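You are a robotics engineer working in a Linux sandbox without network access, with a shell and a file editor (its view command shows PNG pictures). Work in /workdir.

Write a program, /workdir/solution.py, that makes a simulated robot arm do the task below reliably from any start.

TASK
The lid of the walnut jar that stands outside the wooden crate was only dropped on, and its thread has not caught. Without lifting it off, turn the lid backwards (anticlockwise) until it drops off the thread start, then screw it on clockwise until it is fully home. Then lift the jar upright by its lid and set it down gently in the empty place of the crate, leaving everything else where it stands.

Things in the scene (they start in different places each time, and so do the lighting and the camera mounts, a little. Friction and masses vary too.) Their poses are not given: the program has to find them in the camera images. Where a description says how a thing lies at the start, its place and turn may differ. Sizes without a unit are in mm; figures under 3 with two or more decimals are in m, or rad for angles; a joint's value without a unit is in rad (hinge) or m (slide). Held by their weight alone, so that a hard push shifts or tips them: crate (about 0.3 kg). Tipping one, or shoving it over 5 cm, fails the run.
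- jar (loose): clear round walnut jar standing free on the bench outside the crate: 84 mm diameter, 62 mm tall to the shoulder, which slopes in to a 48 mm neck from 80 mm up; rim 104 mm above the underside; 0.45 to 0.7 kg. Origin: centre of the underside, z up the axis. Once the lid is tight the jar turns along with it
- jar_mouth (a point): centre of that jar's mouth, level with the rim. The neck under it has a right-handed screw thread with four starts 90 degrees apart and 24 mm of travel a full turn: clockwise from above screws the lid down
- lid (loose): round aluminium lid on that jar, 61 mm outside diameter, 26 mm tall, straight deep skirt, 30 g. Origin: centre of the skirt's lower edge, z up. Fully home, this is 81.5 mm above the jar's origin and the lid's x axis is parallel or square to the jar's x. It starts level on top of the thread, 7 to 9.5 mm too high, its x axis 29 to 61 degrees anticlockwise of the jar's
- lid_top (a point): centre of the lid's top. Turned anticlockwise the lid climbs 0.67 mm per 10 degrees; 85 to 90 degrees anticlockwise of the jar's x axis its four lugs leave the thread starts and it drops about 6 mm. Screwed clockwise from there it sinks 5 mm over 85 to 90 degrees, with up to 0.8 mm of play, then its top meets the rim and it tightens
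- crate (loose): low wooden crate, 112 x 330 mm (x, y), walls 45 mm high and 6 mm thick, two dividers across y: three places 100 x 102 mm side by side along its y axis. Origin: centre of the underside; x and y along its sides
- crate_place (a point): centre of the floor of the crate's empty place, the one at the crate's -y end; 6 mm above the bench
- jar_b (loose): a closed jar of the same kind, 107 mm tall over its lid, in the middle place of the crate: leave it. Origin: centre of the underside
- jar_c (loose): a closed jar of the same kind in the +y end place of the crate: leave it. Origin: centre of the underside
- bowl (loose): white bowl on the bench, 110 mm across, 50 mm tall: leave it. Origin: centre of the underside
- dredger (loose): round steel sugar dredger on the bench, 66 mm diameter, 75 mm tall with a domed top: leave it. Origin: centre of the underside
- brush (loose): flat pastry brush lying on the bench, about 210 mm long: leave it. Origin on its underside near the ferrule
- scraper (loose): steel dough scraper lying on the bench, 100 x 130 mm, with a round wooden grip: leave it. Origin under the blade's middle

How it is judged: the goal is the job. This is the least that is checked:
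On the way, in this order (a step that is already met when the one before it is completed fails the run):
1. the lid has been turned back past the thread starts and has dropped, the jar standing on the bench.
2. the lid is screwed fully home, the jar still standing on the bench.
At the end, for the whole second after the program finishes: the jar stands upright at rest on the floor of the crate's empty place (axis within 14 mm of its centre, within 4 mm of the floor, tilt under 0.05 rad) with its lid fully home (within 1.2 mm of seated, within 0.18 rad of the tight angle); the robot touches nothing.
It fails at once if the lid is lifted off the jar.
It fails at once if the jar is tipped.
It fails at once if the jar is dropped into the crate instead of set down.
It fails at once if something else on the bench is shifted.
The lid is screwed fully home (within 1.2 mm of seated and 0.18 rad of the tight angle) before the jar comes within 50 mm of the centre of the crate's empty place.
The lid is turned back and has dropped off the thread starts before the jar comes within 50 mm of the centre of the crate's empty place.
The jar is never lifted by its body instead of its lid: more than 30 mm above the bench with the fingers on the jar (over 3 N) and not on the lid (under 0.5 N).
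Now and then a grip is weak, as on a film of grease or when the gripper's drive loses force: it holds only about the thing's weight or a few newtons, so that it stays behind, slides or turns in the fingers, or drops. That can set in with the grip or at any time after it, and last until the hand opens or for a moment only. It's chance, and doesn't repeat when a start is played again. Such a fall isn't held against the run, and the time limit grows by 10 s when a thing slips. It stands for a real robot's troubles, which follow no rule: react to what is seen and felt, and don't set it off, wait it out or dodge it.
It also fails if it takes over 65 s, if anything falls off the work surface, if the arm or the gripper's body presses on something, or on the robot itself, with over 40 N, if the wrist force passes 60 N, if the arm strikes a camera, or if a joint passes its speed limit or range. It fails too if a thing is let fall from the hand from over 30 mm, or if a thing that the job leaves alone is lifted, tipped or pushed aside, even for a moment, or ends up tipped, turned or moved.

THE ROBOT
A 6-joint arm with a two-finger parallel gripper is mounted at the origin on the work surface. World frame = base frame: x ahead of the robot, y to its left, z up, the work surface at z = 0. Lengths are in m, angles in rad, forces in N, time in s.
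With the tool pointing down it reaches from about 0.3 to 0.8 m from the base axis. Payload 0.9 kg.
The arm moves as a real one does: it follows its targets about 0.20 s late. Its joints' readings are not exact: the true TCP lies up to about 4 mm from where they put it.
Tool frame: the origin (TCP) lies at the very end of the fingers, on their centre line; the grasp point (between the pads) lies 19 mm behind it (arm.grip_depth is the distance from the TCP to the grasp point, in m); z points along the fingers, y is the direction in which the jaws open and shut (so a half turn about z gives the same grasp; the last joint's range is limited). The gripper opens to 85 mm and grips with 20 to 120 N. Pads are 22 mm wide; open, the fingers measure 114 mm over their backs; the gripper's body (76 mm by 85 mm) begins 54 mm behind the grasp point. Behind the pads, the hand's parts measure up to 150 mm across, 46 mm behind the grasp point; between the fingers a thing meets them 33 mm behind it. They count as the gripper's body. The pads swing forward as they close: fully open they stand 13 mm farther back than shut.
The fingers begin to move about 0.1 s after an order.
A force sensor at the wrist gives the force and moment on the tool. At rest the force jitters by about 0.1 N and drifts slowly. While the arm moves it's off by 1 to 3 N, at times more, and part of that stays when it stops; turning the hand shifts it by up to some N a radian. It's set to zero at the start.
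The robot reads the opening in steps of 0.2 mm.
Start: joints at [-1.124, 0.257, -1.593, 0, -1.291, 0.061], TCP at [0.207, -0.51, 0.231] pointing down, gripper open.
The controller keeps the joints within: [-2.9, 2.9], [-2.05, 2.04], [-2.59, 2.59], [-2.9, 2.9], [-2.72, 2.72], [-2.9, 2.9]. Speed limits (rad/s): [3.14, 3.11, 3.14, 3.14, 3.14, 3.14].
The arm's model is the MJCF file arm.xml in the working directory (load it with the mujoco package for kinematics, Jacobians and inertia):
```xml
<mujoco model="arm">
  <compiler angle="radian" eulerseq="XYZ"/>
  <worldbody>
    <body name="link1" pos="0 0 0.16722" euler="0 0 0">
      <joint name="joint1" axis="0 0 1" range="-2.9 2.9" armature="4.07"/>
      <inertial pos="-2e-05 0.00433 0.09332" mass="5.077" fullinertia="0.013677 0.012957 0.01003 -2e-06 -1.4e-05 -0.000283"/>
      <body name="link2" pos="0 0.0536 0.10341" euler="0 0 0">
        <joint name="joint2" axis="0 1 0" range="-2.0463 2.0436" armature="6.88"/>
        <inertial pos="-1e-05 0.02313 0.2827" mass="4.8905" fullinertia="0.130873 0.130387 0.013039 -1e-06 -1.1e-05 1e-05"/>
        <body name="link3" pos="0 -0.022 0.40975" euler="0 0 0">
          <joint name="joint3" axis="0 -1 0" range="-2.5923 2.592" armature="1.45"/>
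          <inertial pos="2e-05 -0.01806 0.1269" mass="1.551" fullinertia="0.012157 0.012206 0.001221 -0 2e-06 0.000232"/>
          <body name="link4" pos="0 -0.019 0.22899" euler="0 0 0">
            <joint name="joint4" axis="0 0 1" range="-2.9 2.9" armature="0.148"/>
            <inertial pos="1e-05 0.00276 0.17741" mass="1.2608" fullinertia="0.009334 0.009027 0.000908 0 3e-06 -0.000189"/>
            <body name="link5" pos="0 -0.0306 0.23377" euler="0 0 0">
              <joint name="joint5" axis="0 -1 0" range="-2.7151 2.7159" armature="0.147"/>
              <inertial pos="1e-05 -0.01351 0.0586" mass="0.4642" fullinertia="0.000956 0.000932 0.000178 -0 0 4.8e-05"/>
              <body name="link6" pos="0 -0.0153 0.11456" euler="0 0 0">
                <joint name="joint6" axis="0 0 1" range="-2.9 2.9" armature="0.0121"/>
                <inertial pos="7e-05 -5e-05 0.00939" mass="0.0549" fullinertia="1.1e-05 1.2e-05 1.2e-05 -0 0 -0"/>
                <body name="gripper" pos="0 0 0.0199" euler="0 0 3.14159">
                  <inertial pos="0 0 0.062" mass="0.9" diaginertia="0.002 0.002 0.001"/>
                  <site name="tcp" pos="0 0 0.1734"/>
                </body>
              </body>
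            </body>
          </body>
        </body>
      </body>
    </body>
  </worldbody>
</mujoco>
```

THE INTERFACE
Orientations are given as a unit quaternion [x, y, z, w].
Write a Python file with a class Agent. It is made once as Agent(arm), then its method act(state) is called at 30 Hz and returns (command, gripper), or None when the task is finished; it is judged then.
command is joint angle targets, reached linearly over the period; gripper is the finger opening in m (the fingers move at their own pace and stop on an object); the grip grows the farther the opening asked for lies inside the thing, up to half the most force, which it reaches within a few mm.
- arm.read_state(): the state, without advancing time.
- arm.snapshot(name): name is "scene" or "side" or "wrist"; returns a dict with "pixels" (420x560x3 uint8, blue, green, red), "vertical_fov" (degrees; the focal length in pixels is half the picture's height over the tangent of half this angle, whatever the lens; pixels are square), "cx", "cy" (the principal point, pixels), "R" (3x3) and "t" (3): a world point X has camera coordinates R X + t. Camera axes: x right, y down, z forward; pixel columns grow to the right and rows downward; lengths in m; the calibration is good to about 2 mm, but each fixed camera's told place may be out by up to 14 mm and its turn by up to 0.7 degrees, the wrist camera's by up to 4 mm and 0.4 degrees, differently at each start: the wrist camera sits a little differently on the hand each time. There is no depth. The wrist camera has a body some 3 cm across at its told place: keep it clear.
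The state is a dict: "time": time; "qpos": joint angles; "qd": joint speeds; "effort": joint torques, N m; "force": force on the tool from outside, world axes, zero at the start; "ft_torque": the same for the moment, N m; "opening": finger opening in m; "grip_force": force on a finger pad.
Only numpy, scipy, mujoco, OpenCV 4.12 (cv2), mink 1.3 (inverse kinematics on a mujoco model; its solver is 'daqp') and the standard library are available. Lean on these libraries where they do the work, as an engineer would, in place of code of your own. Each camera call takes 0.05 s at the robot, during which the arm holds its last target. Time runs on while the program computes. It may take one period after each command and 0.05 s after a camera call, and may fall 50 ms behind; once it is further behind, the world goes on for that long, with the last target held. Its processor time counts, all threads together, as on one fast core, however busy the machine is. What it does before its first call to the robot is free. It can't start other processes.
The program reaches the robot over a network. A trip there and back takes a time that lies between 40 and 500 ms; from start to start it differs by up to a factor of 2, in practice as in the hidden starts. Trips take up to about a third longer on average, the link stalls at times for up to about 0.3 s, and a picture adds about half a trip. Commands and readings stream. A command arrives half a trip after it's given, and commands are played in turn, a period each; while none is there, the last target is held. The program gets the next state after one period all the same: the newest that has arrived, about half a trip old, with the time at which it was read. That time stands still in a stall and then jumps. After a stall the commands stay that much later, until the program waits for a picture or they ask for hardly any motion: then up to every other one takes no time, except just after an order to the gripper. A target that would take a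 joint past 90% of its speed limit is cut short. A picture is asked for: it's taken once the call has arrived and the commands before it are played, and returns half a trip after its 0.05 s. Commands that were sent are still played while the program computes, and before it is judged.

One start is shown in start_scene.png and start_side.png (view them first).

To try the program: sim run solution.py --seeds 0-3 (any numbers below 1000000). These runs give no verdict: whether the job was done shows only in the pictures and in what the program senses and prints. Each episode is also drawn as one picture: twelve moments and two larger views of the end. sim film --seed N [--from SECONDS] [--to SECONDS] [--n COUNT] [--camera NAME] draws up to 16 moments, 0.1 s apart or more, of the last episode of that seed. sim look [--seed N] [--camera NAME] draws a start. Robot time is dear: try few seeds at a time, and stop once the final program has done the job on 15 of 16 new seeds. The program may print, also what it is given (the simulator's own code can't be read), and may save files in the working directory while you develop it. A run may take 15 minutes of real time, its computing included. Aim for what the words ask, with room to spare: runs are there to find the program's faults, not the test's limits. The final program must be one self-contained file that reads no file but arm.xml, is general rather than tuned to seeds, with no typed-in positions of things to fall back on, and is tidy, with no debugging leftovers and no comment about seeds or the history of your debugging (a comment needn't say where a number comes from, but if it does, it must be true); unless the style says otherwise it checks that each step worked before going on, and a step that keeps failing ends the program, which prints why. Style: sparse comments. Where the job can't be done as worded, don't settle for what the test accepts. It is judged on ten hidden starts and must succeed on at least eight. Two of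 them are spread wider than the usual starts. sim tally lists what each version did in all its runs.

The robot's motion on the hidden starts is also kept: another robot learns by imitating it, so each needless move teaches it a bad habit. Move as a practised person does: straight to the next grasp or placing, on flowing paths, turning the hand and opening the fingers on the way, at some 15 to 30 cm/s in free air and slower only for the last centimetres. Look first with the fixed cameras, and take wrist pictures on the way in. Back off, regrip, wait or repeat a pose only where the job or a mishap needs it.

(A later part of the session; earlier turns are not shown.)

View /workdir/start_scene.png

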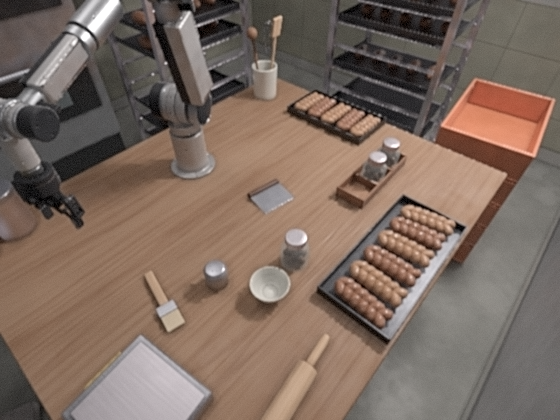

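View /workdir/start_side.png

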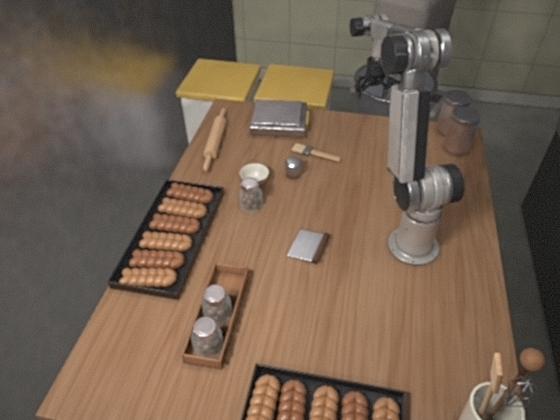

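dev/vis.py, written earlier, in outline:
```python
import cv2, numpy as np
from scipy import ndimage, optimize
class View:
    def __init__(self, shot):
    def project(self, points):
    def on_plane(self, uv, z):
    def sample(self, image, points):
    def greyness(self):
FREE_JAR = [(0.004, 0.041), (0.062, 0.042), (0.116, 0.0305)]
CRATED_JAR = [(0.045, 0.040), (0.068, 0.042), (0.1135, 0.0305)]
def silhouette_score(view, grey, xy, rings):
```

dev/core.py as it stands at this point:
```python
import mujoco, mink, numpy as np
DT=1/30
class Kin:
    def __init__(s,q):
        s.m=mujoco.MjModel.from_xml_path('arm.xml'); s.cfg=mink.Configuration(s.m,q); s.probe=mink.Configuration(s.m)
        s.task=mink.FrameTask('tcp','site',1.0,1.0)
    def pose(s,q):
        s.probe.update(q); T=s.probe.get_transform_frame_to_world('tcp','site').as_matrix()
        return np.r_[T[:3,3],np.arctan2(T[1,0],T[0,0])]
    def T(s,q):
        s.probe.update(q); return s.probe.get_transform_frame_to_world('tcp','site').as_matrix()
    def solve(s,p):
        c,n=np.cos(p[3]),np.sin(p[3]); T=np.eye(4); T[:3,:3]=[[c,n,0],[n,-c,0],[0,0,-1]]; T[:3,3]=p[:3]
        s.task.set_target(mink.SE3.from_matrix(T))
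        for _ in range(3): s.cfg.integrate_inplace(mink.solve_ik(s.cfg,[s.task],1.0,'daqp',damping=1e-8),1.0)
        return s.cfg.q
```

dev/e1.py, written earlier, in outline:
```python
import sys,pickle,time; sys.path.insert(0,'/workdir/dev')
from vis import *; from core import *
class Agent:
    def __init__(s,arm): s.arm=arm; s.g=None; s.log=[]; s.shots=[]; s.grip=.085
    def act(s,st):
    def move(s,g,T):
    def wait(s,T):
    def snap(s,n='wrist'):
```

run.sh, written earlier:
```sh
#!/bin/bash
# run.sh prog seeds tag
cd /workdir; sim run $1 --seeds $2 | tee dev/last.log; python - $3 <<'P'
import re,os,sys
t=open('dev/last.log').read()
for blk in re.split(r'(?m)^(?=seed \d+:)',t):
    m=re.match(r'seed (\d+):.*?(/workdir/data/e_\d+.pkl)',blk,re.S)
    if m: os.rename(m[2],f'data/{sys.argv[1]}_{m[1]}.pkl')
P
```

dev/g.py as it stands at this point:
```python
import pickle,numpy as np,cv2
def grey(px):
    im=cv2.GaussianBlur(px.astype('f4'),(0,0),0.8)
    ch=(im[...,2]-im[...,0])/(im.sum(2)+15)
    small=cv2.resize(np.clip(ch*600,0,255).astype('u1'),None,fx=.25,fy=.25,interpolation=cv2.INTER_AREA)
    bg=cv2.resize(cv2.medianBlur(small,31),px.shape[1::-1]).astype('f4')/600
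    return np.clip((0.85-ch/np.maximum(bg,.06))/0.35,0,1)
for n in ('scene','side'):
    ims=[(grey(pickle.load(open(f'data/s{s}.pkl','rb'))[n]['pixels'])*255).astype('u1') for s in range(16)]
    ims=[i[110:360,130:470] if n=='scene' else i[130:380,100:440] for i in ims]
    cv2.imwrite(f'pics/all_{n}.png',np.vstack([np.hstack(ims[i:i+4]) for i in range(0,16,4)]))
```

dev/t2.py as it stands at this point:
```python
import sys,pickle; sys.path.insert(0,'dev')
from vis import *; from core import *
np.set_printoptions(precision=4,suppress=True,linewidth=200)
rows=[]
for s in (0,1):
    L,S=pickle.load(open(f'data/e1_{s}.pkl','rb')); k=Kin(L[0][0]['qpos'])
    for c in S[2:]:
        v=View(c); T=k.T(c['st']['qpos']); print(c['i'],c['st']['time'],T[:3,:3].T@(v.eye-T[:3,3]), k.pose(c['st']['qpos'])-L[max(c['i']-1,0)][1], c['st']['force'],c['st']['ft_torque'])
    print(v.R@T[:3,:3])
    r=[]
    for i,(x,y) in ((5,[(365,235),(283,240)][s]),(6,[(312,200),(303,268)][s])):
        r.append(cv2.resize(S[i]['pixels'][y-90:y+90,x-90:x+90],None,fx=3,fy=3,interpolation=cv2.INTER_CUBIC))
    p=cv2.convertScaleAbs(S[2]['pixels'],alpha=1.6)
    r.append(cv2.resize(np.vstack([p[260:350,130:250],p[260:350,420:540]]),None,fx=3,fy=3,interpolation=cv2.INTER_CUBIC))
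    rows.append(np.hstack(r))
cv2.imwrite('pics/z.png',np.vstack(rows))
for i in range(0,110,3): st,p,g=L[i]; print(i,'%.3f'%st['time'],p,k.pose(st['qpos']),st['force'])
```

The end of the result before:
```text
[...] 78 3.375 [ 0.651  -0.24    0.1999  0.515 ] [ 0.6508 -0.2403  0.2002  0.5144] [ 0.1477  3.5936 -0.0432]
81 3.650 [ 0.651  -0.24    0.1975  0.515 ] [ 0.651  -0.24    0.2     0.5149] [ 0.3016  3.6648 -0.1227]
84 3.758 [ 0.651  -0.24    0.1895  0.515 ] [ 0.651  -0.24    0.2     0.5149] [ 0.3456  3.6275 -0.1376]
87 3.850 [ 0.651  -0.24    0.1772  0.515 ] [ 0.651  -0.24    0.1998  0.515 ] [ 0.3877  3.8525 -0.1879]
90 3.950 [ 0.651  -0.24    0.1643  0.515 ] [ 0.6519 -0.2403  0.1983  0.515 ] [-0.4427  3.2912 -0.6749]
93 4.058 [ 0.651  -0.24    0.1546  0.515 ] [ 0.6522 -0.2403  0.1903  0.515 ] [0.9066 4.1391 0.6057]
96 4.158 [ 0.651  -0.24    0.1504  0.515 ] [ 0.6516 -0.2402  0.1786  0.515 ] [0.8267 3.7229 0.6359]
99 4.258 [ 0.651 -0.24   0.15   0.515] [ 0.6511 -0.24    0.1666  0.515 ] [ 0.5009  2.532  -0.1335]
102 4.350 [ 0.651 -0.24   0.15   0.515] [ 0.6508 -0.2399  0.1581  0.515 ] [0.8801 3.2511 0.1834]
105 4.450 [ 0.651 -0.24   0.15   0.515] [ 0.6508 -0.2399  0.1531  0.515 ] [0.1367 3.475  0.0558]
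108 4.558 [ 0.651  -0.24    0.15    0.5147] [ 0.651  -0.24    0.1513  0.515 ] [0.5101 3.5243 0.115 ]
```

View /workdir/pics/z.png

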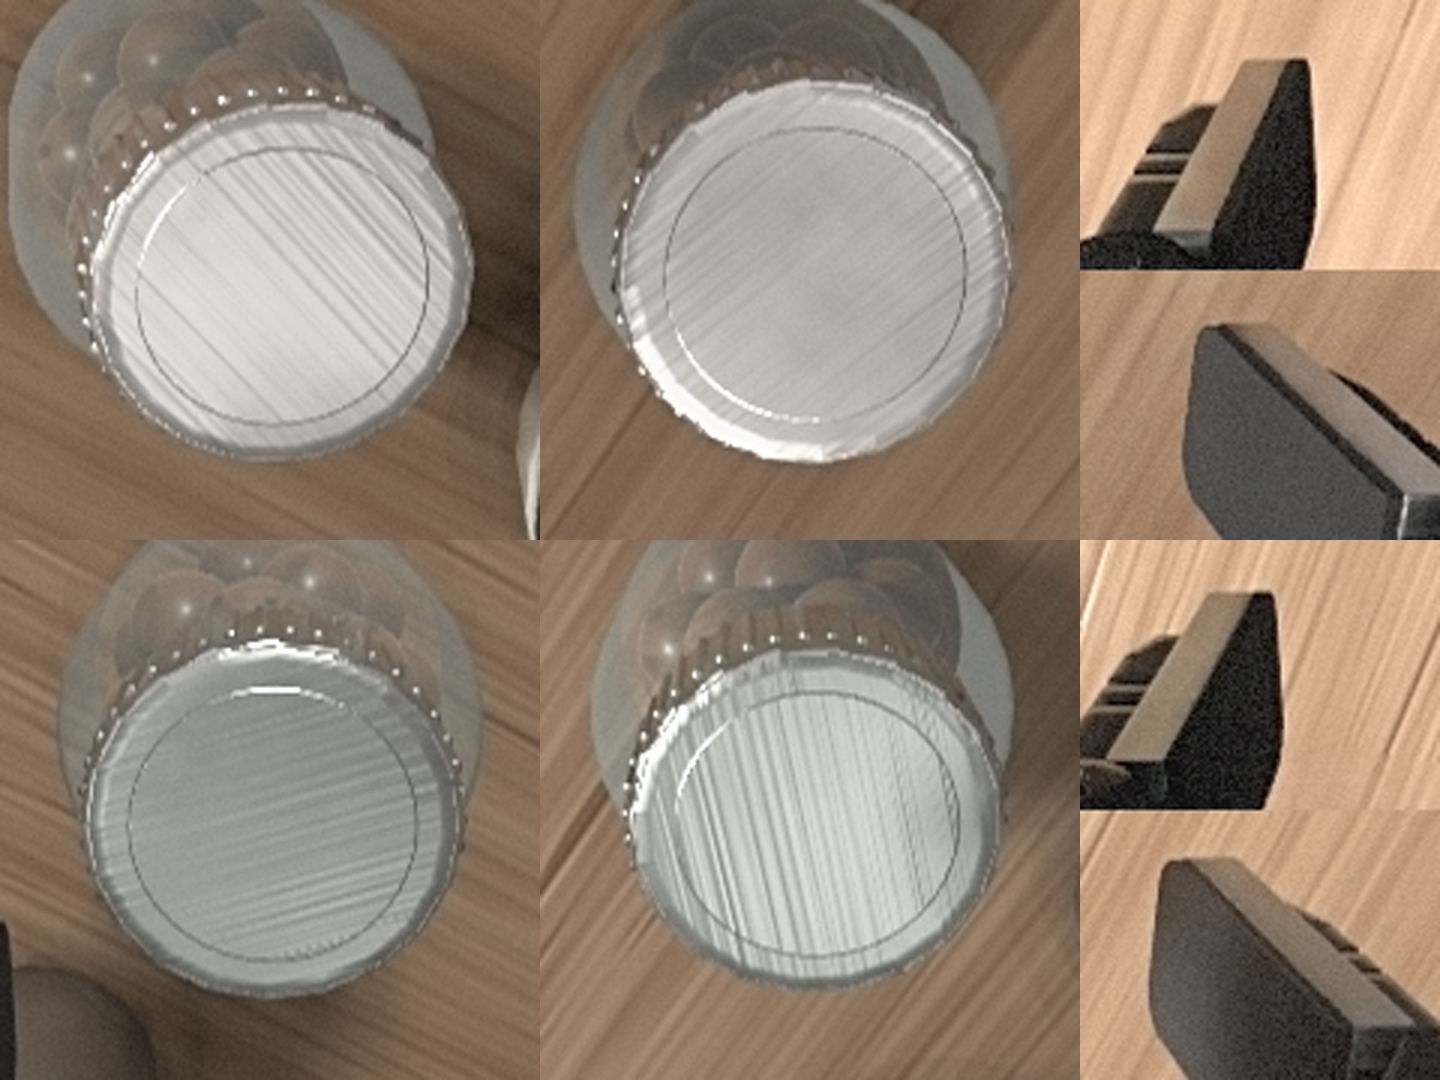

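```bash
cd /workdir; cat > dev/t3.py <<'E'
import sys,pickle; sys.path.insert(0,'dev')
from vis import *; from core import *
np.set_printoptions(precision=2,suppress=True,linewidth=200)
def edge_strength(view,img,pts,normal,step):
    # pts (..., n,3)
    a=view.sample(img,(pts+normal*step).reshape(-1,pts.shape[-2],3)); b=view.sample(img,(pts-normal*step).reshape(-1,pts.shape[-2],3))
    return (a-b).reshape(pts.shape[:-1]+img.shape[2:])
def pads(view,T,half=.0427,tip=-.013):
    img=np.log(view.smooth[...,2]+12)
    R=T[:3,:3]; segs=[]
    for s in (-1,1):
        segs+=[([-.003,s*half,tip],[.008,s*half,tip],[0,-s,0]),([.011,s*half,tip-.004],[.011,s*half,tip-.028],[0,s,0]),([.011,s*(half+.0006),tip],[.011,s*(half+.005),tip],[1,0,0])]
    def sc(D):
        tot=0
        for a,b,n in segs:
            P=(np.linspace(a,b,10)+D[:,None])@R.T+T[:3,3]
            e=edge_strength(view,img,P,R@n,.0004).mean(-1); tot=tot+np.sqrt(np.abs(e))*np.sign(e)
        return tot
    best=np.zeros(3)
    for span,n in((.006,21),(.0008,9),(.0002,5)):
        a=np.linspace(-span,span,n); D=best+np.stack(np.meshgrid(a,a,a),-1).reshape(-1,3); S=sc(D); best=D[S.argmax()]
    return best,S.max(),segs
if __name__=='__main__':
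  out=[];B=[]
  for s in range(18):
    d=pickle.load(open(f'data/s{s}.pkl','rb')); k=Kin(d['state']['qpos']); T=k.T(d['state']['qpos']); v=View(d['wrist'])
    b,S,segs=pads(v,T); print(s,b*1000,S); B.append(b)
    im=cv2.resize(cv2.convertScaleAbs(v.pixels,alpha=1.5),None,fx=2,fy=2,interpolation=cv2.INTER_CUBIC)
    for a,c,n in segs:
        for u in v.project((np.linspace(a,c,5)+b)@T[:3,:3].T+T[:3,3]): cv2.circle(im,tuple(np.round(u*2+.5).astype(int)),1,(0,255,0),-1)
    out.append(np.hstack([im[500:700,300:460],im[500:700,860:1020]]))
  print(np.mean(B,0)*1000,np.std(B,0)*1000)
  cv2.imwrite('pics/z.png',np.vstack([np.hstack(out[i:i+4]) for i in range(0,16,4)]))
E
python dev/t3.py
```

View /workdir/pics/z.png

```text
0 [-5.2  1.7 -2.8] 3.44667
1 [-3.5 -3.4 -5.2] 2.8593752
2 [-6.   1.1 -1.4] 3.4955978
3 [-2.8  0.5 -3.6] 3.6111155
4 [1.1 0.4 1.5] 3.0663538
5 [ 1.   0.2 -3.3] 3.3667827
6 [-3.7  1.9 -4.1] 3.460561
7 [-3.1 -0.8 -2.9] 3.4877315
8 [-2.1  0.  -6.6] 3.344071
9 [-1.8  0.8 -5.8] 2.8123968
10 [-3.4 -1.2 -3.8] 3.3301916
11 [-4.2  2.4 -4.6] 3.4824033
12 [ 1.2  0.1 -4.3] 3.233081
13 [-3.2  2.5 -3.6] 3.2284284
14 [-3.4  0.1 -5.4] 2.7655065
15 [-2.2 -3.1 -4.4] 2.9211037
16 [-5.3  0.  -3.8] 2.6328413
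17 [-0.6 -0.3 -4.7] 3.8399627
[-2.62  0.16 -3.82] [2.09 1.56 1.74]
```

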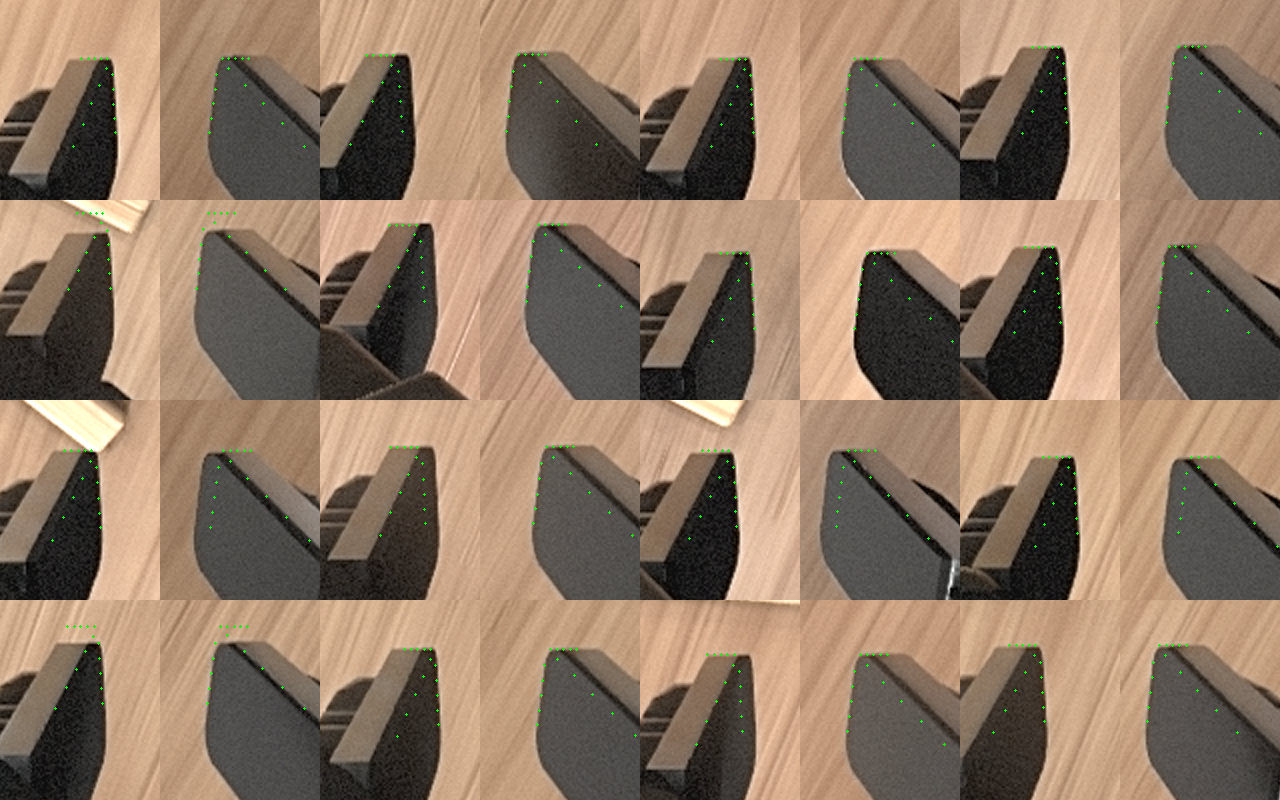

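```bash
cd /workdir; python - <<'E'
s=open('dev/t3.py').read()
a=s.index("        segs+=");b=s.index("    def sc")
s=s[:a]+"        segs+=[([-.005,s*half,tip],[.006,s*half,tip],[0,-s,0]),([.009,s*(half+.0005),tip],[.009,s*(half+.004),tip],[1,0,0])]\n"+s[b:]
s=s.replace("((.006,21),(.0008,9),(.0002,5))","((.007,29),(.0006,9),(.0002,5))")
open('dev/t3.py','w').write(s)
E
python dev/t3.py
cat > dev/t4.py <<'E'
import sys,pickle; sys.path.insert(0,'dev')
from t3 import *
A=np.linspace(0,2*np.pi,72,endpoint=False); U=np.c_[np.cos(A),np.sin(A),0*A]
def lid(view,xy,z=.116,span=.03):
    g=view.greyness()*0+np.log(view.smooth[...,0]+10)
    a=np.arange(-span,span,.001); C=np.r_[xy,z]+np.stack(np.meshgrid(a,a,[0]),-1).reshape(-1,3)
    e=np.clip(view.sample(g,C[:,None]+.0285*U)-view.sample(g,C[:,None]+.0325*U),-.1,.25).mean(1); c=C[e.argmax()]; s0=e.max()
    raw=view.pixels.astype('f4').mean(2); ridge=np.abs(cv2.GaussianBlur(raw,(0,0),.7)-cv2.medianBlur(raw,5)); ridge=np.minimum(ridge,8)
    p=np.r_[c[:2],.023]
    for span,n in((.002,17),(.0003,7)):
        a=np.linspace(-span,span,n); D=p+np.stack(np.meshgrid(a,a,a),-1).reshape(-1,3)
        S=view.sample(ridge,np.c_[D[:,:2],np.full(len(D),z)][:,None]+D[:,2,None,None]*U).mean(1); p=D[S.argmax()]
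    return c,s0,p,S.max()
if __name__=='__main__':
  for s,xy in((0,[.476,-.114]),(1,[.651,-.24])):
    L,S=pickle.load(open(f'data/e1_{s}.pkl','rb')); k=Kin(L[0][0]['qpos']); T0=k.T(L[0][0]['qpos'])
    b=pads(View(S[2]),T0)[0]; print('pads',b*1000); obs=[]
    for c in S[3:8]:
        v=View(c); r=lid(v,xy); print(r[0]*1000,r[1],r[2]*1000,r[3]); obs.append((v,r[2],k.T(c['st']['qpos'])[:3,:3]))
    def res(x):
        o=[]
        for v,p,R in obs[1:]:
            ring=np.r_[x[:3]]+R@np.r_[x[3:5],0]
            m=np.r_[p[:2],.116]; f=(v.eye[2]-.116)/(v.eye[2]-ring[2])
            o+=[*((v.eye+(ring-v.eye)*f)-m)[:2],x[5]*f-p[2]]
        return np.array(o)*1000
    r=optimize.least_squares(res,[*xy,.116,0,0,.023],x_scale=.001); print(r.x*1000,r.fun)
E
python dev/t4.py
```

View /workdir/pics/z.png

```text
0 [-3.5  1.8 -2.4] 3.1600757
1 [-2.85 -2.15 -2.2 ] 3.365718
2 [-4.05  1.15 -1.3 ] 3.2330341
3 [-1.    0.65 -3.3 ] 3.4336147
4 [-0.5   0.65  1.65] 2.9935899
5 [ 1.75  1.65 -0.2 ] 3.3466656
6 [-1.5   1.85 -4.35] 3.8170369
7 [-1.25 -0.6  -2.6 ] 3.4097211
8 [-2.35 -0.7  -2.45] 3.3302808
9 [-1.2   2.2  -2.75] 3.0607934
10 [-3.75 -2.    0.5 ] 3.3807614
11 [-4.4   1.7  -0.55] 3.5227878
12 [ 0.1   0.35 -4.1 ] 3.4303827
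13 [-1.35  2.65 -3.35] 3.1404228
14 [-3.    1.55 -2.  ] 2.8931136
15 [-0.65 -3.   -3.9 ] 3.085497
16 [-3.35  0.   -3.65] 2.8181505
17 [ 1.    0.   -4.35] 3.7523346
[-1.77  0.43 -2.29] [1.71 1.56 1.67]
pads [-3.5  1.8 -2.5]
[ 489. -134.  116.] 0.24484375 [ 488.9  -134.4    22.25] 7.2433996
[ 489. -134.  116.] 0.24528047 [ 489.   -134.5    22.35] 7.1855373
[ 489. -134.  116.] 0.23797268 [ 489.   -134.85   22.35] 7.342694
[ 488. -129.  116.] 0.24136284 [ 488.   -129.5    22.35] 7.455355
[ 488. -129.  116.] 0.24056572 [ 488.1  -129.25   22.25] 6.9470162
[ 491.35 -131.54  115.58   -3.72    1.65   22.37] [-0.01 -0.19 -0.02  0.01  0.19 -0.03 -0.    0.06 -0.03  0.   -0.06  0.08]
pads [-2.85 -2.15 -2.2 ]
[ 643. -228.  116.] 0.16580799 [ 642.65 -227.75   22.15] 6.770691
[ 643. -228.  116.] 0.17279609 [ 642.5  -227.85   22.15] 6.6437597
[ 643. -228.  116.] 0.1695099 [ 642.85 -228.     22.15] 7.1607285
[ 647. -225.  116.] 0.15958531 [ 646.75 -225.     22.25] 7.296146
[ 647. -225.  116.] 0.18053558 [ 647.   -224.75   22.15] 6.4761267
[ 646.26 -228.57  114.97   -3.14   -2.33   22.29] [ 0.14 -0.1   0.04 -0.14  0.1   0.01  0.01 -0.02 -0.09 -0.01  0.02  0.03]
```

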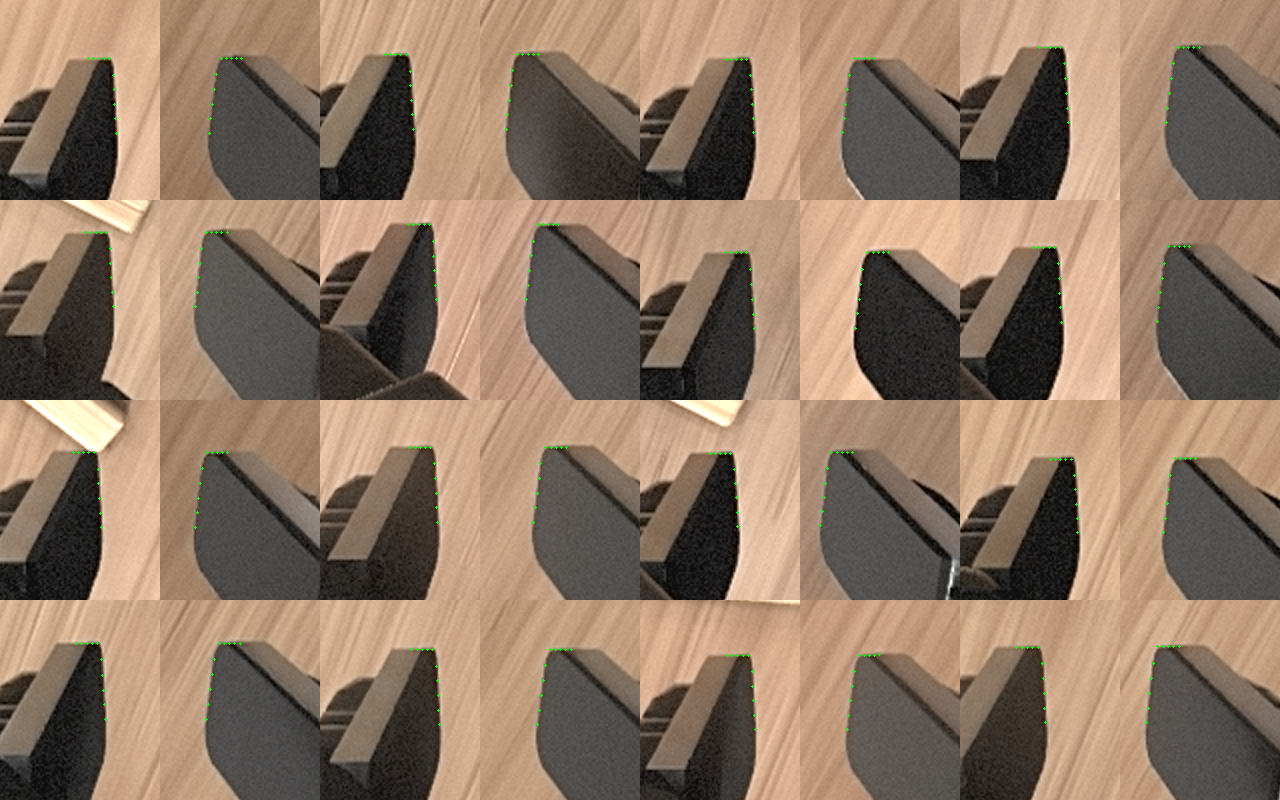

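```bash
cd /workdir; cat > dev/e2.py <<'E'
import sys,pickle,time; sys.path.insert(0,'/workdir/dev')
from t4 import *
import e1
P=.024/2/np.pi
class Agent(e1.Agent):
    def F(s): return s.st['force'][2]-s.f0
    def press(s,v,lim):
        for i in range(int(lim/v*30)):
            if s.F()>3: break
            s.p=s.p-[0,0,v/30,0]; yield
    def run(s):
        jar,place,u=survey([s.snap('scene'),s.snap('side')]); y0=s.p[3]
        b=pads(s.snap(),s.k.T(s.st['qpos']),tip=-.014)[0]
        Y=y0+1.0+.7
        yield from s.move([*jar,.16,Y],2.2); v=s.snap(); R=s.k.T(s.shots[-1]['st']['qpos'])[:3,:3]
        c,_,p,_=lid(v,jar); m=np.r_[p[:2],.116]; top=v.eye+(m-v.eye)*.02233/p[2]-R@b; print(top)
        yield from s.move([*top[:2],top[2]-.0317,Y],1.0); yield from s.wait(.4); s.f0=s.st['force'][2]
        s.grip=.05; yield from s.wait(1.2); s.snap(); print('press',len(s.log))
        yield from s.press(.002,.006); yield from s.wait(.6); print('back',len(s.log))
        for i in range(75):
            w=np.radians(30)/30; s.p=s.p+[0,0,P*w+np.clip(s.F()-6,-6,10)*.0001/30,w]; yield
            if i>20 and s.F()<1: break
        yield from s.wait(.5);print('down',len(s.log))
        yield from s.press(.003,.009); yield from s.wait(.6); print('fwd',len(s.log))
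        for i in range(125):
            w=-np.radians(30)/30; s.p=s.p+[0,0,P*w*(i<85)+np.clip(s.F()-6,-10,20)*.0002/30,w]; yield
            if abs(s.F())>30: break
        yield from s.wait(.5); s.snap(); print('lift',len(s.log))
        yield from s.move(s.p+[0,0,.09,0],1.0); yield from s.wait(.3); s.snap()
        Yc=np.arctan2(u[1],u[0])
        yield from s.move([*(place-u*.1),s.p[2],Yc],2); yield from s.wait(.3); s.snap()
        yield from s.move([*(place-u*.05),s.p[2],Yc],.6); yield from s.wait(.3); s.snap()
        yield from s.move([*place,s.p[2],Yc],.6); yield from s.wait(.3); s.snap()
        yield from s.move([*place,s.p[2],Yc-1.2],1); yield from s.wait(.3); s.snap()
E
dev/run.sh dev/e2.py 0 e2
cat > dev/show.py <<'E'
import sys,pickle; sys.path.insert(0,'dev')
from core import *
np.set_printoptions(precision=2,suppress=True,linewidth=200)
L,S=pickle.load(open(sys.argv[1],'rb'))[:2]; k=Kin(L[0][0]['qpos'])
for i in range(int(sys.argv[2]),min(len(L),int(sys.argv[3])),int(sys.argv[4])):
    st,p,g=L[i][:3]; m=k.pose(st['qpos'])
    print(i,'%.2f z %.2f %.2f yaw %.1f %.1f dxy %.1f %.1f'%(st['time'],p[2]*1e3,m[2]*1e3,np.degrees(p[3]),np.degrees(m[3]),*(m-p)[:2]*1e3),'F %.1f %.1f %.1f'%tuple(st['force']),'M %.2f %.2f %.3f'%tuple(st['ft_torque']),'%.1f %.0f'%(st['opening']*1e3,st['grip_force']))
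E
python dev/show.py data/e2_0.pkl 90 560 3
```

```text
seed 0: ran (24.81 s, 0.4 s of it while the program computed)
  peaks (forces smoothed over 0.04 s; joint_speed as a share of its limit): {'wrist_N': 28.47, 'joint_speed': 0.63}
  printed:
    [ 0.21 -0.51  0.23 -1.19]
    [ 0.49 -0.13  0.11]
    press 144
    back 162
    down 232
    fwd 294
    lift 434
    /workdir/data/e_218157215.pkl
seed 0 drawn, picture: /workdir/pics/film_21_0.png
1 run
90 4.04 z 84.98 117.18 yaw 29.5 29.6 dxy -5.2 7.8 F -4.3 -3.4 0.8 M -0.11 0.14 0.051 85.0 0
93 4.14 z 82.43 104.16 yaw 29.5 29.5 dxy -3.8 5.2 F -4.0 -4.8 -0.8 M -0.10 0.15 0.061 85.0 0
96 4.24 z 82.22 93.84 yaw 29.5 29.5 dxy -2.3 2.8 F -3.8 -3.8 0.2 M -0.12 0.14 0.041 85.0 0
99 4.34 z 82.22 87.28 yaw 29.5 29.5 dxy -1.2 1.3 F -4.5 -3.5 -0.9 M -0.12 0.15 0.040 85.0 0
102 4.44 z 82.22 84.27 yaw 29.5 29.5 dxy -0.5 0.5 F -4.1 -3.2 -0.2 M -0.10 0.14 0.038 85.0 0
105 4.54 z 82.22 83.30 yaw 29.5 29.5 dxy -0.0 0.2 F -4.0 -3.0 -0.1 M -0.11 0.14 0.047 85.0 0
108 4.64 z 82.22 82.94 yaw 29.5 29.5 dxy 0.2 0.1 F -4.0 -3.2 0.0 M -0.09 0.15 0.049 85.0 0
111 4.74 z 82.22 82.69 yaw 29.5 29.5 dxy 0.2 0.1 F -4.2 -3.2 0.1 M -0.11 0.14 0.047 85.0 0
114 4.84 z 82.22 82.51 yaw 29.5 29.5 dxy 0.1 0.0 F -4.1 -3.1 -0.0 M -0.11 0.14 0.053 84.4 0
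117 4.94 z 82.22 82.39 yaw 29.5 29.5 dxy 0.1 0.0 F -4.1 -3.1 0.1 M -0.09 0.13 0.048 71.6 0
120 5.04 z 82.22 82.56 yaw 29.5 29.5 dxy 0.2 -0.0 F -10.8 -0.6 22.5 M 0.28 1.16 0.044 59.8 62
123 5.14 z 82.22 82.54 yaw 29.5 29.5 dxy 0.2 -0.0 F -8.4 -1.0 19.6 M 0.24 0.85 0.038 59.8 61
126 5.23 z 82.22 82.54 yaw 29.5 29.5 dxy 0.2 -0.0 F -8.4 -1.0 19.7 M 0.24 0.86 0.035 59.8 61
129 5.34 z 82.22 82.54 yaw 29.5 29.5 dxy 0.2 -0.0 F -8.4 -1.0 19.7 M 0.23 0.86 0.059 59.8 61
132 5.44 z 82.22 82.54 yaw 29.5 29.5 dxy 0.2 -0.0 F -8.5 -0.9 19.8 M 0.25 0.86 0.059 59.8 61
135 5.54 z 82.22 82.54 yaw 29.5 29.5 dxy 0.2 -0.0 F -8.4 -1.0 19.6 M 0.24 0.85 0.030 59.8 61
138 5.64 z 82.22 82.54 yaw 29.5 29.5 dxy 0.2 -0.0 F -8.4 -1.0 19.7 M 0.25 0.85 0.050 59.8 61
141 5.74 z 82.22 82.54 yaw 29.5 29.5 dxy 0.2 -0.0 F -8.3 -1.0 19.7 M 0.23 0.84 0.050 59.8 61
144 5.84 z 82.22 82.54 yaw 29.5 29.5 dxy 0.2 -0.0 F -8.3 -1.0 19.7 M 0.25 0.85 0.038 59.8 61
147 6.12 z 82.22 82.54 yaw 29.5 29.5 dxy 0.2 -0.0 F -8.4 -1.0 19.7 M 0.25 0.86 0.037 59.8 61
150 6.22 z 82.22 82.54 yaw 29.5 29.5 dxy 0.2 -0.0 F -8.4 -1.0 19.7 M 0.26 0.86 0.050 59.8 61
153 6.32 z 82.22 82.54 yaw 29.5 29.5 dxy 0.2 -0.0 F -8.4 -1.0 19.6 M 0.26 0.83 0.038 59.8 61
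156 6.42 z 82.22 82.54 yaw 29.5 29.5 dxy 0.2 -0.0 F -8.4 -1.0 19.6 M 0.25 0.84 0.049 59.8 61
159 6.53 z 82.22 82.54 yaw 29.5 29.5 dxy 0.2 -0.0 F -8.4 -1.0 19.6 M 0.24 0.87 0.047 59.8 61
162 6.62 z 82.32 82.54 yaw 30.5 29.5 dxy 0.2 -0.0 F -8.5 -1.0 19.7 M 0.25 0.87 0.050 59.8 61
165 6.72 z 82.62 82.54 yaw 33.5 29.5 dxy 0.2 -0.0 F -8.3 -1.0 19.7 M 0.24 0.86 0.044 59.8 61
168 6.83 z 82.92 82.54 yaw 36.5 29.8 dxy 0.2 -0.0 F -8.3 -1.2 19.8 M 0.23 0.89 -0.293 59.8 61
171 6.92 z 83.22 82.59 yaw 39.5 31.1 dxy 0.3 -0.0 F -7.3 -2.9 21.2 M -0.13 0.51 -0.432 59.8 61
174 7.02 z 83.52 82.66 yaw 42.5 33.3 dxy 0.4 -0.1 F -6.2 -3.3 25.7 M -0.13 0.43 -0.522 59.8 62
177 7.12 z 83.82 82.80 yaw 45.5 36.3 dxy 0.5 -0.1 F -7.4 -2.6 27.5 M -0.06 0.65 -0.479 59.8 62
180 7.22 z 84.12 82.95 yaw 48.5 38.9 dxy 0.8 -0.1 F -7.1 -1.7 27.3 M 0.05 0.63 -0.534 59.8 62
183 7.33 z 84.42 83.13 yaw 51.5 42.1 dxy 1.0 -0.2 F -5.6 -1.3 28.3 M 0.24 0.55 -0.501 59.8 62
186 7.42 z 84.72 83.34 yaw 54.5 45.1 dxy 1.2 -0.2 F -5.7 -0.7 26.4 M 0.33 0.37 -0.475 59.8 62
189 7.53 z 85.02 83.52 yaw 57.5 48.1 dxy 1.3 -0.2 F -3.9 0.1 24.7 M 0.54 0.24 -0.480 59.8 62
192 7.62 z 85.32 83.66 yaw 60.5 51.1 dxy 1.4 -0.2 F -3.6 -0.2 22.4 M 0.56 0.13 -0.470 59.8 62
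195 7.72 z 85.62 83.76 yaw 63.5 54.1 dxy 1.3 -0.2 F -3.1 -0.4 21.5 M 0.48 -0.00 -0.435 59.8 62
198 7.81 z 85.92 83.84 yaw 66.5 56.6 dxy 1.2 -0.2 F -1.8 -1.0 20.7 M 0.38 -0.04 -0.429 59.8 61
201 7.92 z 86.22 83.94 yaw 69.5 60.1 dxy 1.1 -0.1 F -2.3 -0.3 19.7 M 0.42 -0.07 -0.363 59.8 61
204 8.02 z 86.52 83.97 yaw 72.5 62.9 dxy 0.9 -0.1 F -2.6 -2.8 16.6 M 0.29 -0.03 -0.339 59.8 61
207 8.12 z 86.81 83.99 yaw 75.5 66.1 dxy 0.6 -0.0 F -2.8 -1.8 14.9 M 0.40 0.01 -0.286 59.8 61
210 8.22 z 87.08 83.93 yaw 78.5 69.2 dxy 0.1 0.1 F -3.5 -0.1 11.4 M 0.69 0.23 -0.152 59.8 62
213 8.32 z 87.30 83.86 yaw 81.5 72.2 dxy -0.6 0.2 F -5.0 -4.1 7.3 M 0.21 0.59 -0.155 59.6 63
216 8.43 z 87.48 83.82 yaw 84.5 75.2 dxy -0.9 0.2 F -3.7 -8.0 1.0 M -0.55 0.21 0.037 59.6 64
219 8.51 z 87.48 83.81 yaw 84.5 77.7 dxy -0.9 0.1 F -3.6 -5.3 -0.2 M -0.30 0.12 0.049 59.6 64
222 8.62 z 87.48 83.81 yaw 84.5 81.1 dxy -0.9 0.1 F -3.2 -7.2 -0.5 M -0.27 0.14 0.057 59.6 64
225 8.72 z 87.48 83.80 yaw 84.5 83.0 dxy -0.9 0.1 F -2.7 -6.4 0.1 M -0.28 0.16 0.049 59.6 64
228 8.82 z 87.48 84.20 yaw 84.5 83.8 dxy -1.1 0.1 F -2.9 -6.9 -1.6 M -0.37 0.11 0.073 59.6 65
231 8.93 z 87.48 85.25 yaw 84.5 84.2 dxy -1.0 0.1 F -3.2 -7.1 -0.7 M -0.37 0.12 0.051 59.6 65
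234 9.03 z 87.18 86.01 yaw 84.5 84.4 dxy -1.0 0.1 F -3.0 -7.1 -0.6 M -0.33 0.12 0.058 59.6 65
237 9.12 z 86.88 86.40 yaw 84.5 84.5 dxy -1.0 0.1 F -2.9 -6.9 -0.7 M -0.34 0.10 0.075 59.6 65
240 9.22 z 86.58 86.53 yaw 84.5 84.5 dxy -0.9 0.1 F -3.0 -7.0 -0.9 M -0.34 0.12 0.055 59.6 65
243 9.32 z 86.28 86.53 yaw 84.5 84.5 dxy -0.9 0.1 F -3.0 -6.8 -0.7 M -0.33 0.12 0.057 59.6 65
246 9.43 z 85.98 86.62 yaw 84.5 84.5 dxy -0.8 0.1 F -3.1 -6.4 -0.1 M -0.27 0.15 0.056 59.6 65
249 9.53 z 85.68 86.82 yaw 84.5 84.5 dxy -0.5 0.0 F -2.9 -6.3 -0.5 M -0.25 0.12 0.076 59.6 65
252 9.62 z 85.38 86.84 yaw 84.5 84.5 dxy -0.5 0.0 F -3.0 -6.3 -0.3 M -0.24 0.12 0.047 59.6 65
255 9.72 z 85.08 86.84 yaw 84.5 84.5 dxy -0.5 0.0 F -3.1 -6.3 -0.5 M -0.24 0.13 0.061 59.6 65
258 9.82 z 84.78 86.84 yaw 84.5 84.5 dxy -0.2 -0.1 F -3.0 -6.4 -0.3 M -0.24 0.15 0.050 59.6 65
261 9.92 z 84.48 86.83 yaw 84.5 84.5 dxy 0.0 -0.1 F -3.8 -6.5 -0.3 M -0.30 0.28 0.039 59.6 65
264 10.01 z 84.18 86.82 yaw 84.5 84.5 dxy 0.2 -0.1 F -4.8 -6.8 -0.2 M -0.32 0.44 0.035 59.6 65
267 10.12 z 83.88 86.42 yaw 84.5 84.5 dxy 0.4 -0.2 F -5.2 -7.6 1.8 M -0.55 0.61 0.056 59.6 65
270 10.22 z 83.58 85.76 yaw 84.5 84.5 dxy 0.4 -0.2 F -6.0 -7.9 2.4 M -0.63 0.68 0.062 59.6 65
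273 10.31 z 83.28 85.28 yaw 84.5 84.5 dxy 0.4 -0.2 F -6.0 -8.2 2.6 M -0.60 0.74 0.057 59.6 65
276 10.43 z 83.08 84.78 yaw 84.5 84.5 dxy 0.5 -0.3 F -6.4 -8.0 3.1 M -0.61 0.84 0.045 59.6 65
279 10.52 z 83.08 84.47 yaw 84.5 84.5 dxy 0.5 -0.3 F -6.8 -8.0 3.1 M -0.60 0.91 0.065 59.6 65
282 10.62 z 83.08 84.17 yaw 84.5 84.5 dxy 0.7 -0.3 F -6.9 -7.9 3.1 M -0.56 0.94 0.051 59.6 65
285 10.71 z 83.08 83.96 yaw 84.5 84.5 dxy 0.8 -0.3 F -7.2 -7.9 3.5 M -0.56 1.00 0.043 59.6 65
288 10.82 z 83.08 83.71 yaw 84.5 84.5 dxy 0.6 -0.3 F -7.3 -8.9 4.2 M -0.71 1.01 0.073 59.6 65
291 10.92 z 83.08 83.62 yaw 84.5 84.5 dxy 0.6 -0.3 F -7.1 -8.7 4.3 M -0.74 0.98 0.080 59.6 65
294 11.02 z 83.00 83.62 yaw 83.5 84.5 dxy 0.6 -0.3 F -7.1 -8.7 4.3 M -0.74 0.98 0.076 59.6 65
297 11.12 z 82.77 83.62 yaw 80.5 84.5 dxy 0.6 -0.3 F -7.1 -8.7 4.3 M -0.75 0.98 0.069 59.6 65
300 11.22 z 82.53 83.62 yaw 77.5 84.2 dxy 0.6 -0.4 F -7.3 -8.6 3.5 M -0.79 0.94 0.098 59.6 65
303 11.32 z 82.26 83.55 yaw 74.5 82.6 dxy 0.9 -0.5 F -6.2 -8.4 1.2 M -0.58 0.60 0.101 59.6 65
306 11.43 z 81.96 83.07 yaw 71.5 80.3 dxy 0.9 -0.5 F -5.3 -9.1 -0.2 M -0.62 0.54 0.110 59.6 65
309 11.52 z 81.65 82.70 yaw 68.5 77.9 dxy 0.6 -0.4 F -7.0 -5.5 1.1 M -0.06 0.78 0.124 59.6 65
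312 11.62 z 81.34 82.28 yaw 65.5 75.0 dxy 0.4 -0.3 F -6.3 -5.1 0.5 M -0.01 0.56 0.105 59.6 65
315 11.72 z 81.05 82.04 yaw 62.5 71.8 dxy 0.7 -0.4 F -3.5 -3.2 1.6 M 0.35 0.18 0.110 59.6 65
318 11.82 z 80.76 81.88 yaw 59.5 69.0 dxy 1.1 -0.5 F -5.0 -4.6 1.5 M 0.05 0.24 0.203 59.6 65
321 11.92 z 80.48 81.75 yaw 56.5 66.3 dxy 1.2 -0.5 F -3.5 -5.2 2.8 M -0.08 0.27 0.222 59.6 65
324 12.03 z 80.21 81.61 yaw 53.5 63.1 dxy 1.4 -0.5 F -4.2 -5.4 2.2 M -0.10 0.24 0.245 59.6 65
327 12.12 z 79.89 81.28 yaw 50.5 60.1 dxy 1.5 -0.6 F -3.3 -5.5 -1.8 M -0.22 0.15 0.145 59.6 65
330 12.22 z 79.50 80.56 yaw 47.5 57.4 dxy 1.3 -0.5 F -3.2 -5.5 -3.3 M -0.21 0.07 0.105 59.6 65
333 12.32 z 79.11 80.07 yaw 44.5 54.4 dxy 1.1 -0.5 F -3.5 -4.1 -3.4 M -0.11 0.11 0.129 59.6 65
336 12.42 z 78.72 79.77 yaw 41.5 51.4 dxy 1.1 -0.5 F -4.6 -3.0 -2.8 M -0.07 0.13 0.118 59.6 65
339 12.53 z 78.36 79.48 yaw 38.5 48.1 dxy 1.1 -0.5 F -4.2 -2.6 -2.0 M -0.02 0.15 0.092 59.6 65
342 12.62 z 78.02 79.25 yaw 35.5 45.4 dxy 1.2 -0.5 F -4.5 -3.1 -0.7 M -0.04 0.18 0.075 59.6 65
345 12.71 z 77.68 79.01 yaw 32.5 42.6 dxy 1.3 -0.5 F -4.5 -4.2 -0.5 M -0.08 0.17 0.058 59.6 65
348 12.82 z 77.36 78.70 yaw 29.5 39.1 dxy 1.5 -0.6 F -4.3 -3.7 -0.5 M -0.11 0.15 0.055 59.6 65
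351 12.93 z 77.03 78.40 yaw 26.5 36.1 dxy 1.5 -0.6 F -4.2 -4.2 -0.5 M -0.13 0.17 0.046 59.6 65
354 13.03 z 76.71 78.06 yaw 23.5 33.1 dxy 1.5 -0.6 F -4.0 -4.4 -0.3 M -0.13 0.19 0.041 59.6 65
357 13.12 z 76.39 77.72 yaw 20.5 30.1 dxy 1.4 -0.6 F -4.7 -3.3 0.5 M -0.12 0.21 0.042 59.6 65
360 13.22 z 76.07 77.39 yaw 17.5 27.1 dxy 1.4 -0.6 F -4.6 -3.3 -0.2 M -0.11 0.21 0.037 59.6 65
363 13.31 z 75.75 77.14 yaw 14.5 24.6 dxy 1.4 -0.6 F -4.4 -3.4 0.1 M -0.16 0.24 0.075 59.6 65
366 13.42 z 75.44 76.89 yaw 11.5 21.4 dxy 1.4 -0.6 F -4.6 -2.6 1.4 M -0.20 0.33 0.081 59.6 66
369 13.52 z 75.17 76.66 yaw 8.5 18.4 dxy 1.4 -0.6 F -5.8 -2.3 2.0 M -0.24 0.39 0.090 59.6 66
372 13.62 z 74.89 76.41 yaw 5.5 15.1 dxy 1.4 -0.6 F -6.1 -3.3 2.1 M -0.29 0.45 0.095 59.6 66
375 13.71 z 74.63 76.23 yaw 2.5 12.6 dxy 1.4 -0.6 F -6.2 -3.3 3.1 M -0.30 0.49 0.122 59.6 66
378 13.82 z 74.39 75.98 yaw -0.5 9.1 dxy 1.4 -0.6 F -6.6 -3.4 3.8 M -0.32 0.55 0.137 59.6 66
381 13.93 z 74.36 75.77 yaw -3.5 6.1 dxy 1.4 -0.6 F -6.4 -3.6 4.7 M -0.31 0.58 0.134 59.6 66
384 14.02 z 74.35 75.57 yaw -6.5 3.4 dxy 1.4 -0.6 F -6.6 -2.7 5.2 M -0.30 0.60 0.149 59.6 66
387 14.12 z 74.33 75.36 yaw -9.5 0.1 dxy 1.4 -0.6 F -5.8 -2.0 4.7 M -0.26 0.58 0.140 59.6 66
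390 14.21 z 74.29 75.23 yaw -12.5 -2.4 dxy 1.4 -0.6 F -5.1 -2.0 4.1 M -0.22 0.55 0.130 59.6 66
393 14.32 z 74.24 75.06 yaw -15.5 -5.6 dxy 1.4 -0.6 F -5.3 -1.4 3.3 M -0.16 0.47 0.111 59.6 66
396 14.43 z 74.17 74.90 yaw -18.5 -8.9 dxy 1.3 -0.5 F -4.9 -1.1 1.7 M -0.08 0.40 0.078 59.6 66
399 14.52 z 74.08 74.76 yaw -21.5 -11.6 dxy 1.3 -0.5 F -4.1 -0.2 1.7 M -0.03 0.34 0.058 59.6 66
402 14.62 z 73.97 74.59 yaw -24.5 -14.9 dxy 1.3 -0.5 F -4.1 -0.9 0.4 M 0.01 0.29 0.040 59.6 66
405 14.72 z 73.86 74.46 yaw -27.5 -17.9 dxy 1.2 -0.5 F -3.9 -1.3 0.8 M -0.02 0.28 0.056 59.6 66
408 14.82 z 73.77 74.43 yaw -30.5 -20.9 dxy 1.2 -0.5 F -4.6 -0.5 1.5 M -0.06 0.32 0.059 59.6 66
411 14.92 z 73.67 74.40 yaw -33.5 -23.6 dxy 1.2 -0.5 F -3.9 -1.1 1.0 M -0.02 0.34 0.071 59.6 66
414 15.03 z 73.58 74.35 yaw -36.5 -26.8 dxy 1.3 -0.5 F -3.6 -0.1 1.6 M 0.06 0.36 0.183 59.6 66
417 15.12 z 73.52 74.33 yaw -39.5 -29.6 dxy 1.4 -0.6 F -2.8 -0.3 3.1 M -0.13 0.33 0.189 59.6 66
420 15.22 z 73.50 74.33 yaw -40.5 -32.6 dxy 1.5 -0.6 F -2.2 -0.9 3.2 M -0.20 0.32 0.202 59.6 66
423 15.32 z 73.50 74.32 yaw -40.5 -35.8 dxy 1.6 -0.6 F -3.0 -1.0 3.4 M -0.25 0.34 0.205 59.6 66
426 15.43 z 73.50 74.32 yaw -40.5 -38.2 dxy 1.6 -0.6 F -1.7 -1.1 4.6 M -0.28 0.34 0.208 59.6 66
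429 15.52 z 73.50 74.31 yaw -40.5 -39.4 dxy 1.6 -0.6 F -2.6 -1.4 5.0 M -0.31 0.36 0.218 59.6 66
432 15.62 z 73.50 74.31 yaw -40.5 -40.0 dxy 1.6 -0.6 F -1.6 -1.2 5.5 M -0.31 0.35 0.220 59.6 66
435 15.89 z 73.74 74.31 yaw -40.5 -40.4 dxy 1.6 -0.6 F -1.8 -1.3 5.4 M -0.31 0.34 0.227 59.6 66
438 16.00 z 76.69 74.31 yaw -40.5 -40.4 dxy 1.6 -0.6 F -1.9 -1.2 5.4 M -0.31 0.36 0.224 59.6 66
441 16.10 z 84.46 74.31 yaw -40.5 -40.4 dxy 1.6 -0.6 F -1.8 -1.2 5.5 M -0.30 0.36 0.240 59.6 66
444 16.20 z 97.04 74.31 yaw -40.5 -40.4 dxy 1.6 -0.6 F -1.1 -1.6 4.7 M -0.33 0.20 0.214 59.6 66
447 16.30 z 112.89 75.14 yaw -40.5 -40.5 dxy -0.5 -0.2 F 0.2 -0.8 -8.0 M -0.05 -0.31 0.012 59.6 66
450 16.40 z 129.61 80.74 yaw -40.5 -40.5 dxy -4.5 0.6 F -4.2 -0.6 -8.1 M 0.03 0.26 0.002 59.6 66
453 16.50 z 144.61 94.33 yaw -40.5 -40.5 dxy -2.9 0.3 F -1.5 0.0 -7.1 M -0.01 0.03 -0.002 59.6 66
456 16.60 z 155.69 110.50 yaw -40.5 -40.5 dxy -0.5 -0.2 F -2.0 -0.7 -6.5 M -0.01 0.02 0.013 59.6 66
459 16.70 z 161.77 123.98 yaw -40.5 -40.5 dxy -0.2 -0.2 F -2.4 0.8 -7.3 M 0.02 0.08 0.012 59.6 66
462 16.80 z 163.46 137.24 yaw -40.5 -40.5 dxy -0.1 -0.1 F -1.3 0.5 -6.7 M 0.01 0.08 0.007 59.6 66
465 16.90 z 163.50 149.08 yaw -40.5 -40.5 dxy 0.3 -0.2 F -0.4 0.1 -6.3 M -0.00 0.08 -0.001 59.6 66
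468 16.98 z 163.50 156.02 yaw -40.5 -40.5 dxy 0.4 -0.2 F -1.4 -0.0 -6.1 M 0.01 0.06 -0.001 59.6 66
471 17.10 z 163.50 160.82 yaw -40.5 -40.5 dxy 0.1 -0.2 F -1.3 0.1 -6.1 M -0.00 0.08 0.018 59.6 66
474 17.38 z 163.50 162.91 yaw -40.5 -40.5 dxy -0.2 -0.2 F -1.7 -0.2 -7.3 M 0.00 0.06 0.024 59.6 66
477 17.48 z 163.50 163.15 yaw -39.9 -40.5 dxy 0.1 -1.7 F -1.6 0.0 -7.3 M -0.01 0.07 0.005 59.6 66
480 17.57 z 163.50 163.30 yaw -38.2 -40.5 dxy 1.0 -6.1 F -1.9 -0.2 -7.3 M -0.01 0.07 0.015 59.6 66
483 17.67 z 163.50 163.50 yaw -35.0 -40.4 dxy 2.5 -14.2 F -2.1 -0.2 -7.4 M -0.03 0.09 0.009 59.6 66
486 17.77 z 163.50 164.45 yaw -30.0 -39.6 dxy 5.5 -25.4 F -2.2 -0.3 -7.7 M -0.06 0.11 0.007 59.6 66
489 17.86 z 163.50 165.31 yaw -23.4 -38.2 dxy 8.8 -38.9 F -0.8 -0.2 -6.9 M -0.11 -0.02 -0.002 59.6 66
492 17.97 z 163.50 164.89 yaw -15.2 -35.0 dxy 10.2 -51.4 F -2.1 0.8 -6.0 M -0.10 0.08 0.002 59.6 66
495 18.07 z 163.50 164.83 yaw -5.7 -29.9 dxy 12.0 -62.9 F -2.4 0.3 -6.8 M -0.10 0.11 0.009 59.6 66
498 18.18 z 163.50 164.91 yaw 4.9 -23.6 dxy 14.3 -73.8 F -3.3 -2.4 -8.3 M -0.10 0.09 0.009 59.6 66
501 18.27 z 163.50 165.00 yaw 16.0 -16.5 dxy 16.3 -84.0 F -3.1 -2.2 -7.8 M -0.11 0.09 0.010 59.6 66
504 18.38 z 163.50 165.11 yaw 27.3 -6.7 dxy 17.3 -87.5 F -1.6 -0.8 -4.7 M -0.11 0.11 0.026 59.6 66
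507 18.38 z 163.50 165.11 yaw 38.2 -6.7 dxy 22.5 -115.6 F -1.6 -0.8 -4.7 M -0.11 0.11 0.026 59.6 66
510 18.57 z 163.50 165.34 yaw 48.5 13.4 dxy 18.0 -89.3 F -5.7 0.1 -6.5 M 0.13 0.17 0.044 59.6 66
513 18.68 z 163.50 165.37 yaw 57.6 22.1 dxy 18.2 -90.6 F -3.3 -3.3 -7.2 M -0.16 0.13 0.042 59.6 66
516 18.77 z 163.50 165.29 yaw 65.3 31.6 dxy 17.4 -86.3 F -3.4 -3.9 -4.6 M -0.14 0.15 0.029 59.6 66
519 18.87 z 163.50 165.32 yaw 71.4 40.7 dxy 16.0 -78.5 F -5.4 -0.8 -8.6 M -0.12 0.15 0.031 59.6 66
522 18.97 z 163.50 165.34 yaw 75.7 50.2 dxy 13.2 -65.1 F -4.0 -3.4 -8.6 M -0.07 0.12 0.059 59.6 66
525 19.07 z 163.50 165.34 yaw 78.4 58.7 dxy 9.1 -50.4 F -6.1 -4.9 -7.6 M -0.08 0.15 0.061 59.6 66
528 19.18 z 163.50 165.68 yaw 79.7 66.3 dxy 5.3 -34.1 F -4.5 -4.6 -5.8 M -0.10 0.17 0.061 59.6 66
531 19.27 z 163.50 165.78 yaw 80.0 71.7 dxy 2.9 -20.9 F -5.1 -5.0 -7.3 M -0.09 0.14 0.063 59.6 66
534 19.38 z 163.50 165.69 yaw 80.0 75.6 dxy 1.0 -11.1 F -3.8 -5.6 -8.1 M -0.11 0.14 0.062 59.6 66
537 19.47 z 163.50 165.62 yaw 80.0 77.8 dxy -0.0 -5.4 F -4.1 -5.5 -7.3 M -0.14 0.13 0.067 59.6 66
540 19.57 z 163.50 165.10 yaw 80.0 79.0 dxy -0.4 -2.3 F -2.8 -5.8 -7.1 M -0.16 0.13 0.047 59.6 66
543 19.86 z 163.50 163.67 yaw 80.0 79.9 dxy -0.6 -1.0 F -3.3 -6.1 -7.0 M -0.21 0.13 0.058 59.6 66
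546 19.96 z 163.50 163.58 yaw 80.0 79.9 dxy -1.5 -6.8 F -3.0 -5.9 -6.7 M -0.21 0.11 0.060 59.6 66
549 20.06 z 163.50 163.54 yaw 80.0 80.0 dxy -3.7 -19.4 F -3.0 -6.2 -7.2 M -0.24 0.11 0.066 59.6 66
552 20.16 z 163.50 163.63 yaw 80.0 80.0 dxy -5.7 -32.2 F -3.3 -7.6 -6.8 M -0.32 0.14 0.073 59.6 66
555 20.26 z 163.50 163.80 yaw 80.0 79.9 dxy -5.9 -36.0 F -3.0 -7.1 -6.6 M -0.33 0.13 0.063 59.6 66
558 20.36 z 163.50 163.75 yaw 80.0 80.0 dxy -3.9 -27.9 F -3.8 -6.6 -7.5 M -0.23 0.08 0.069 59.6 66
```

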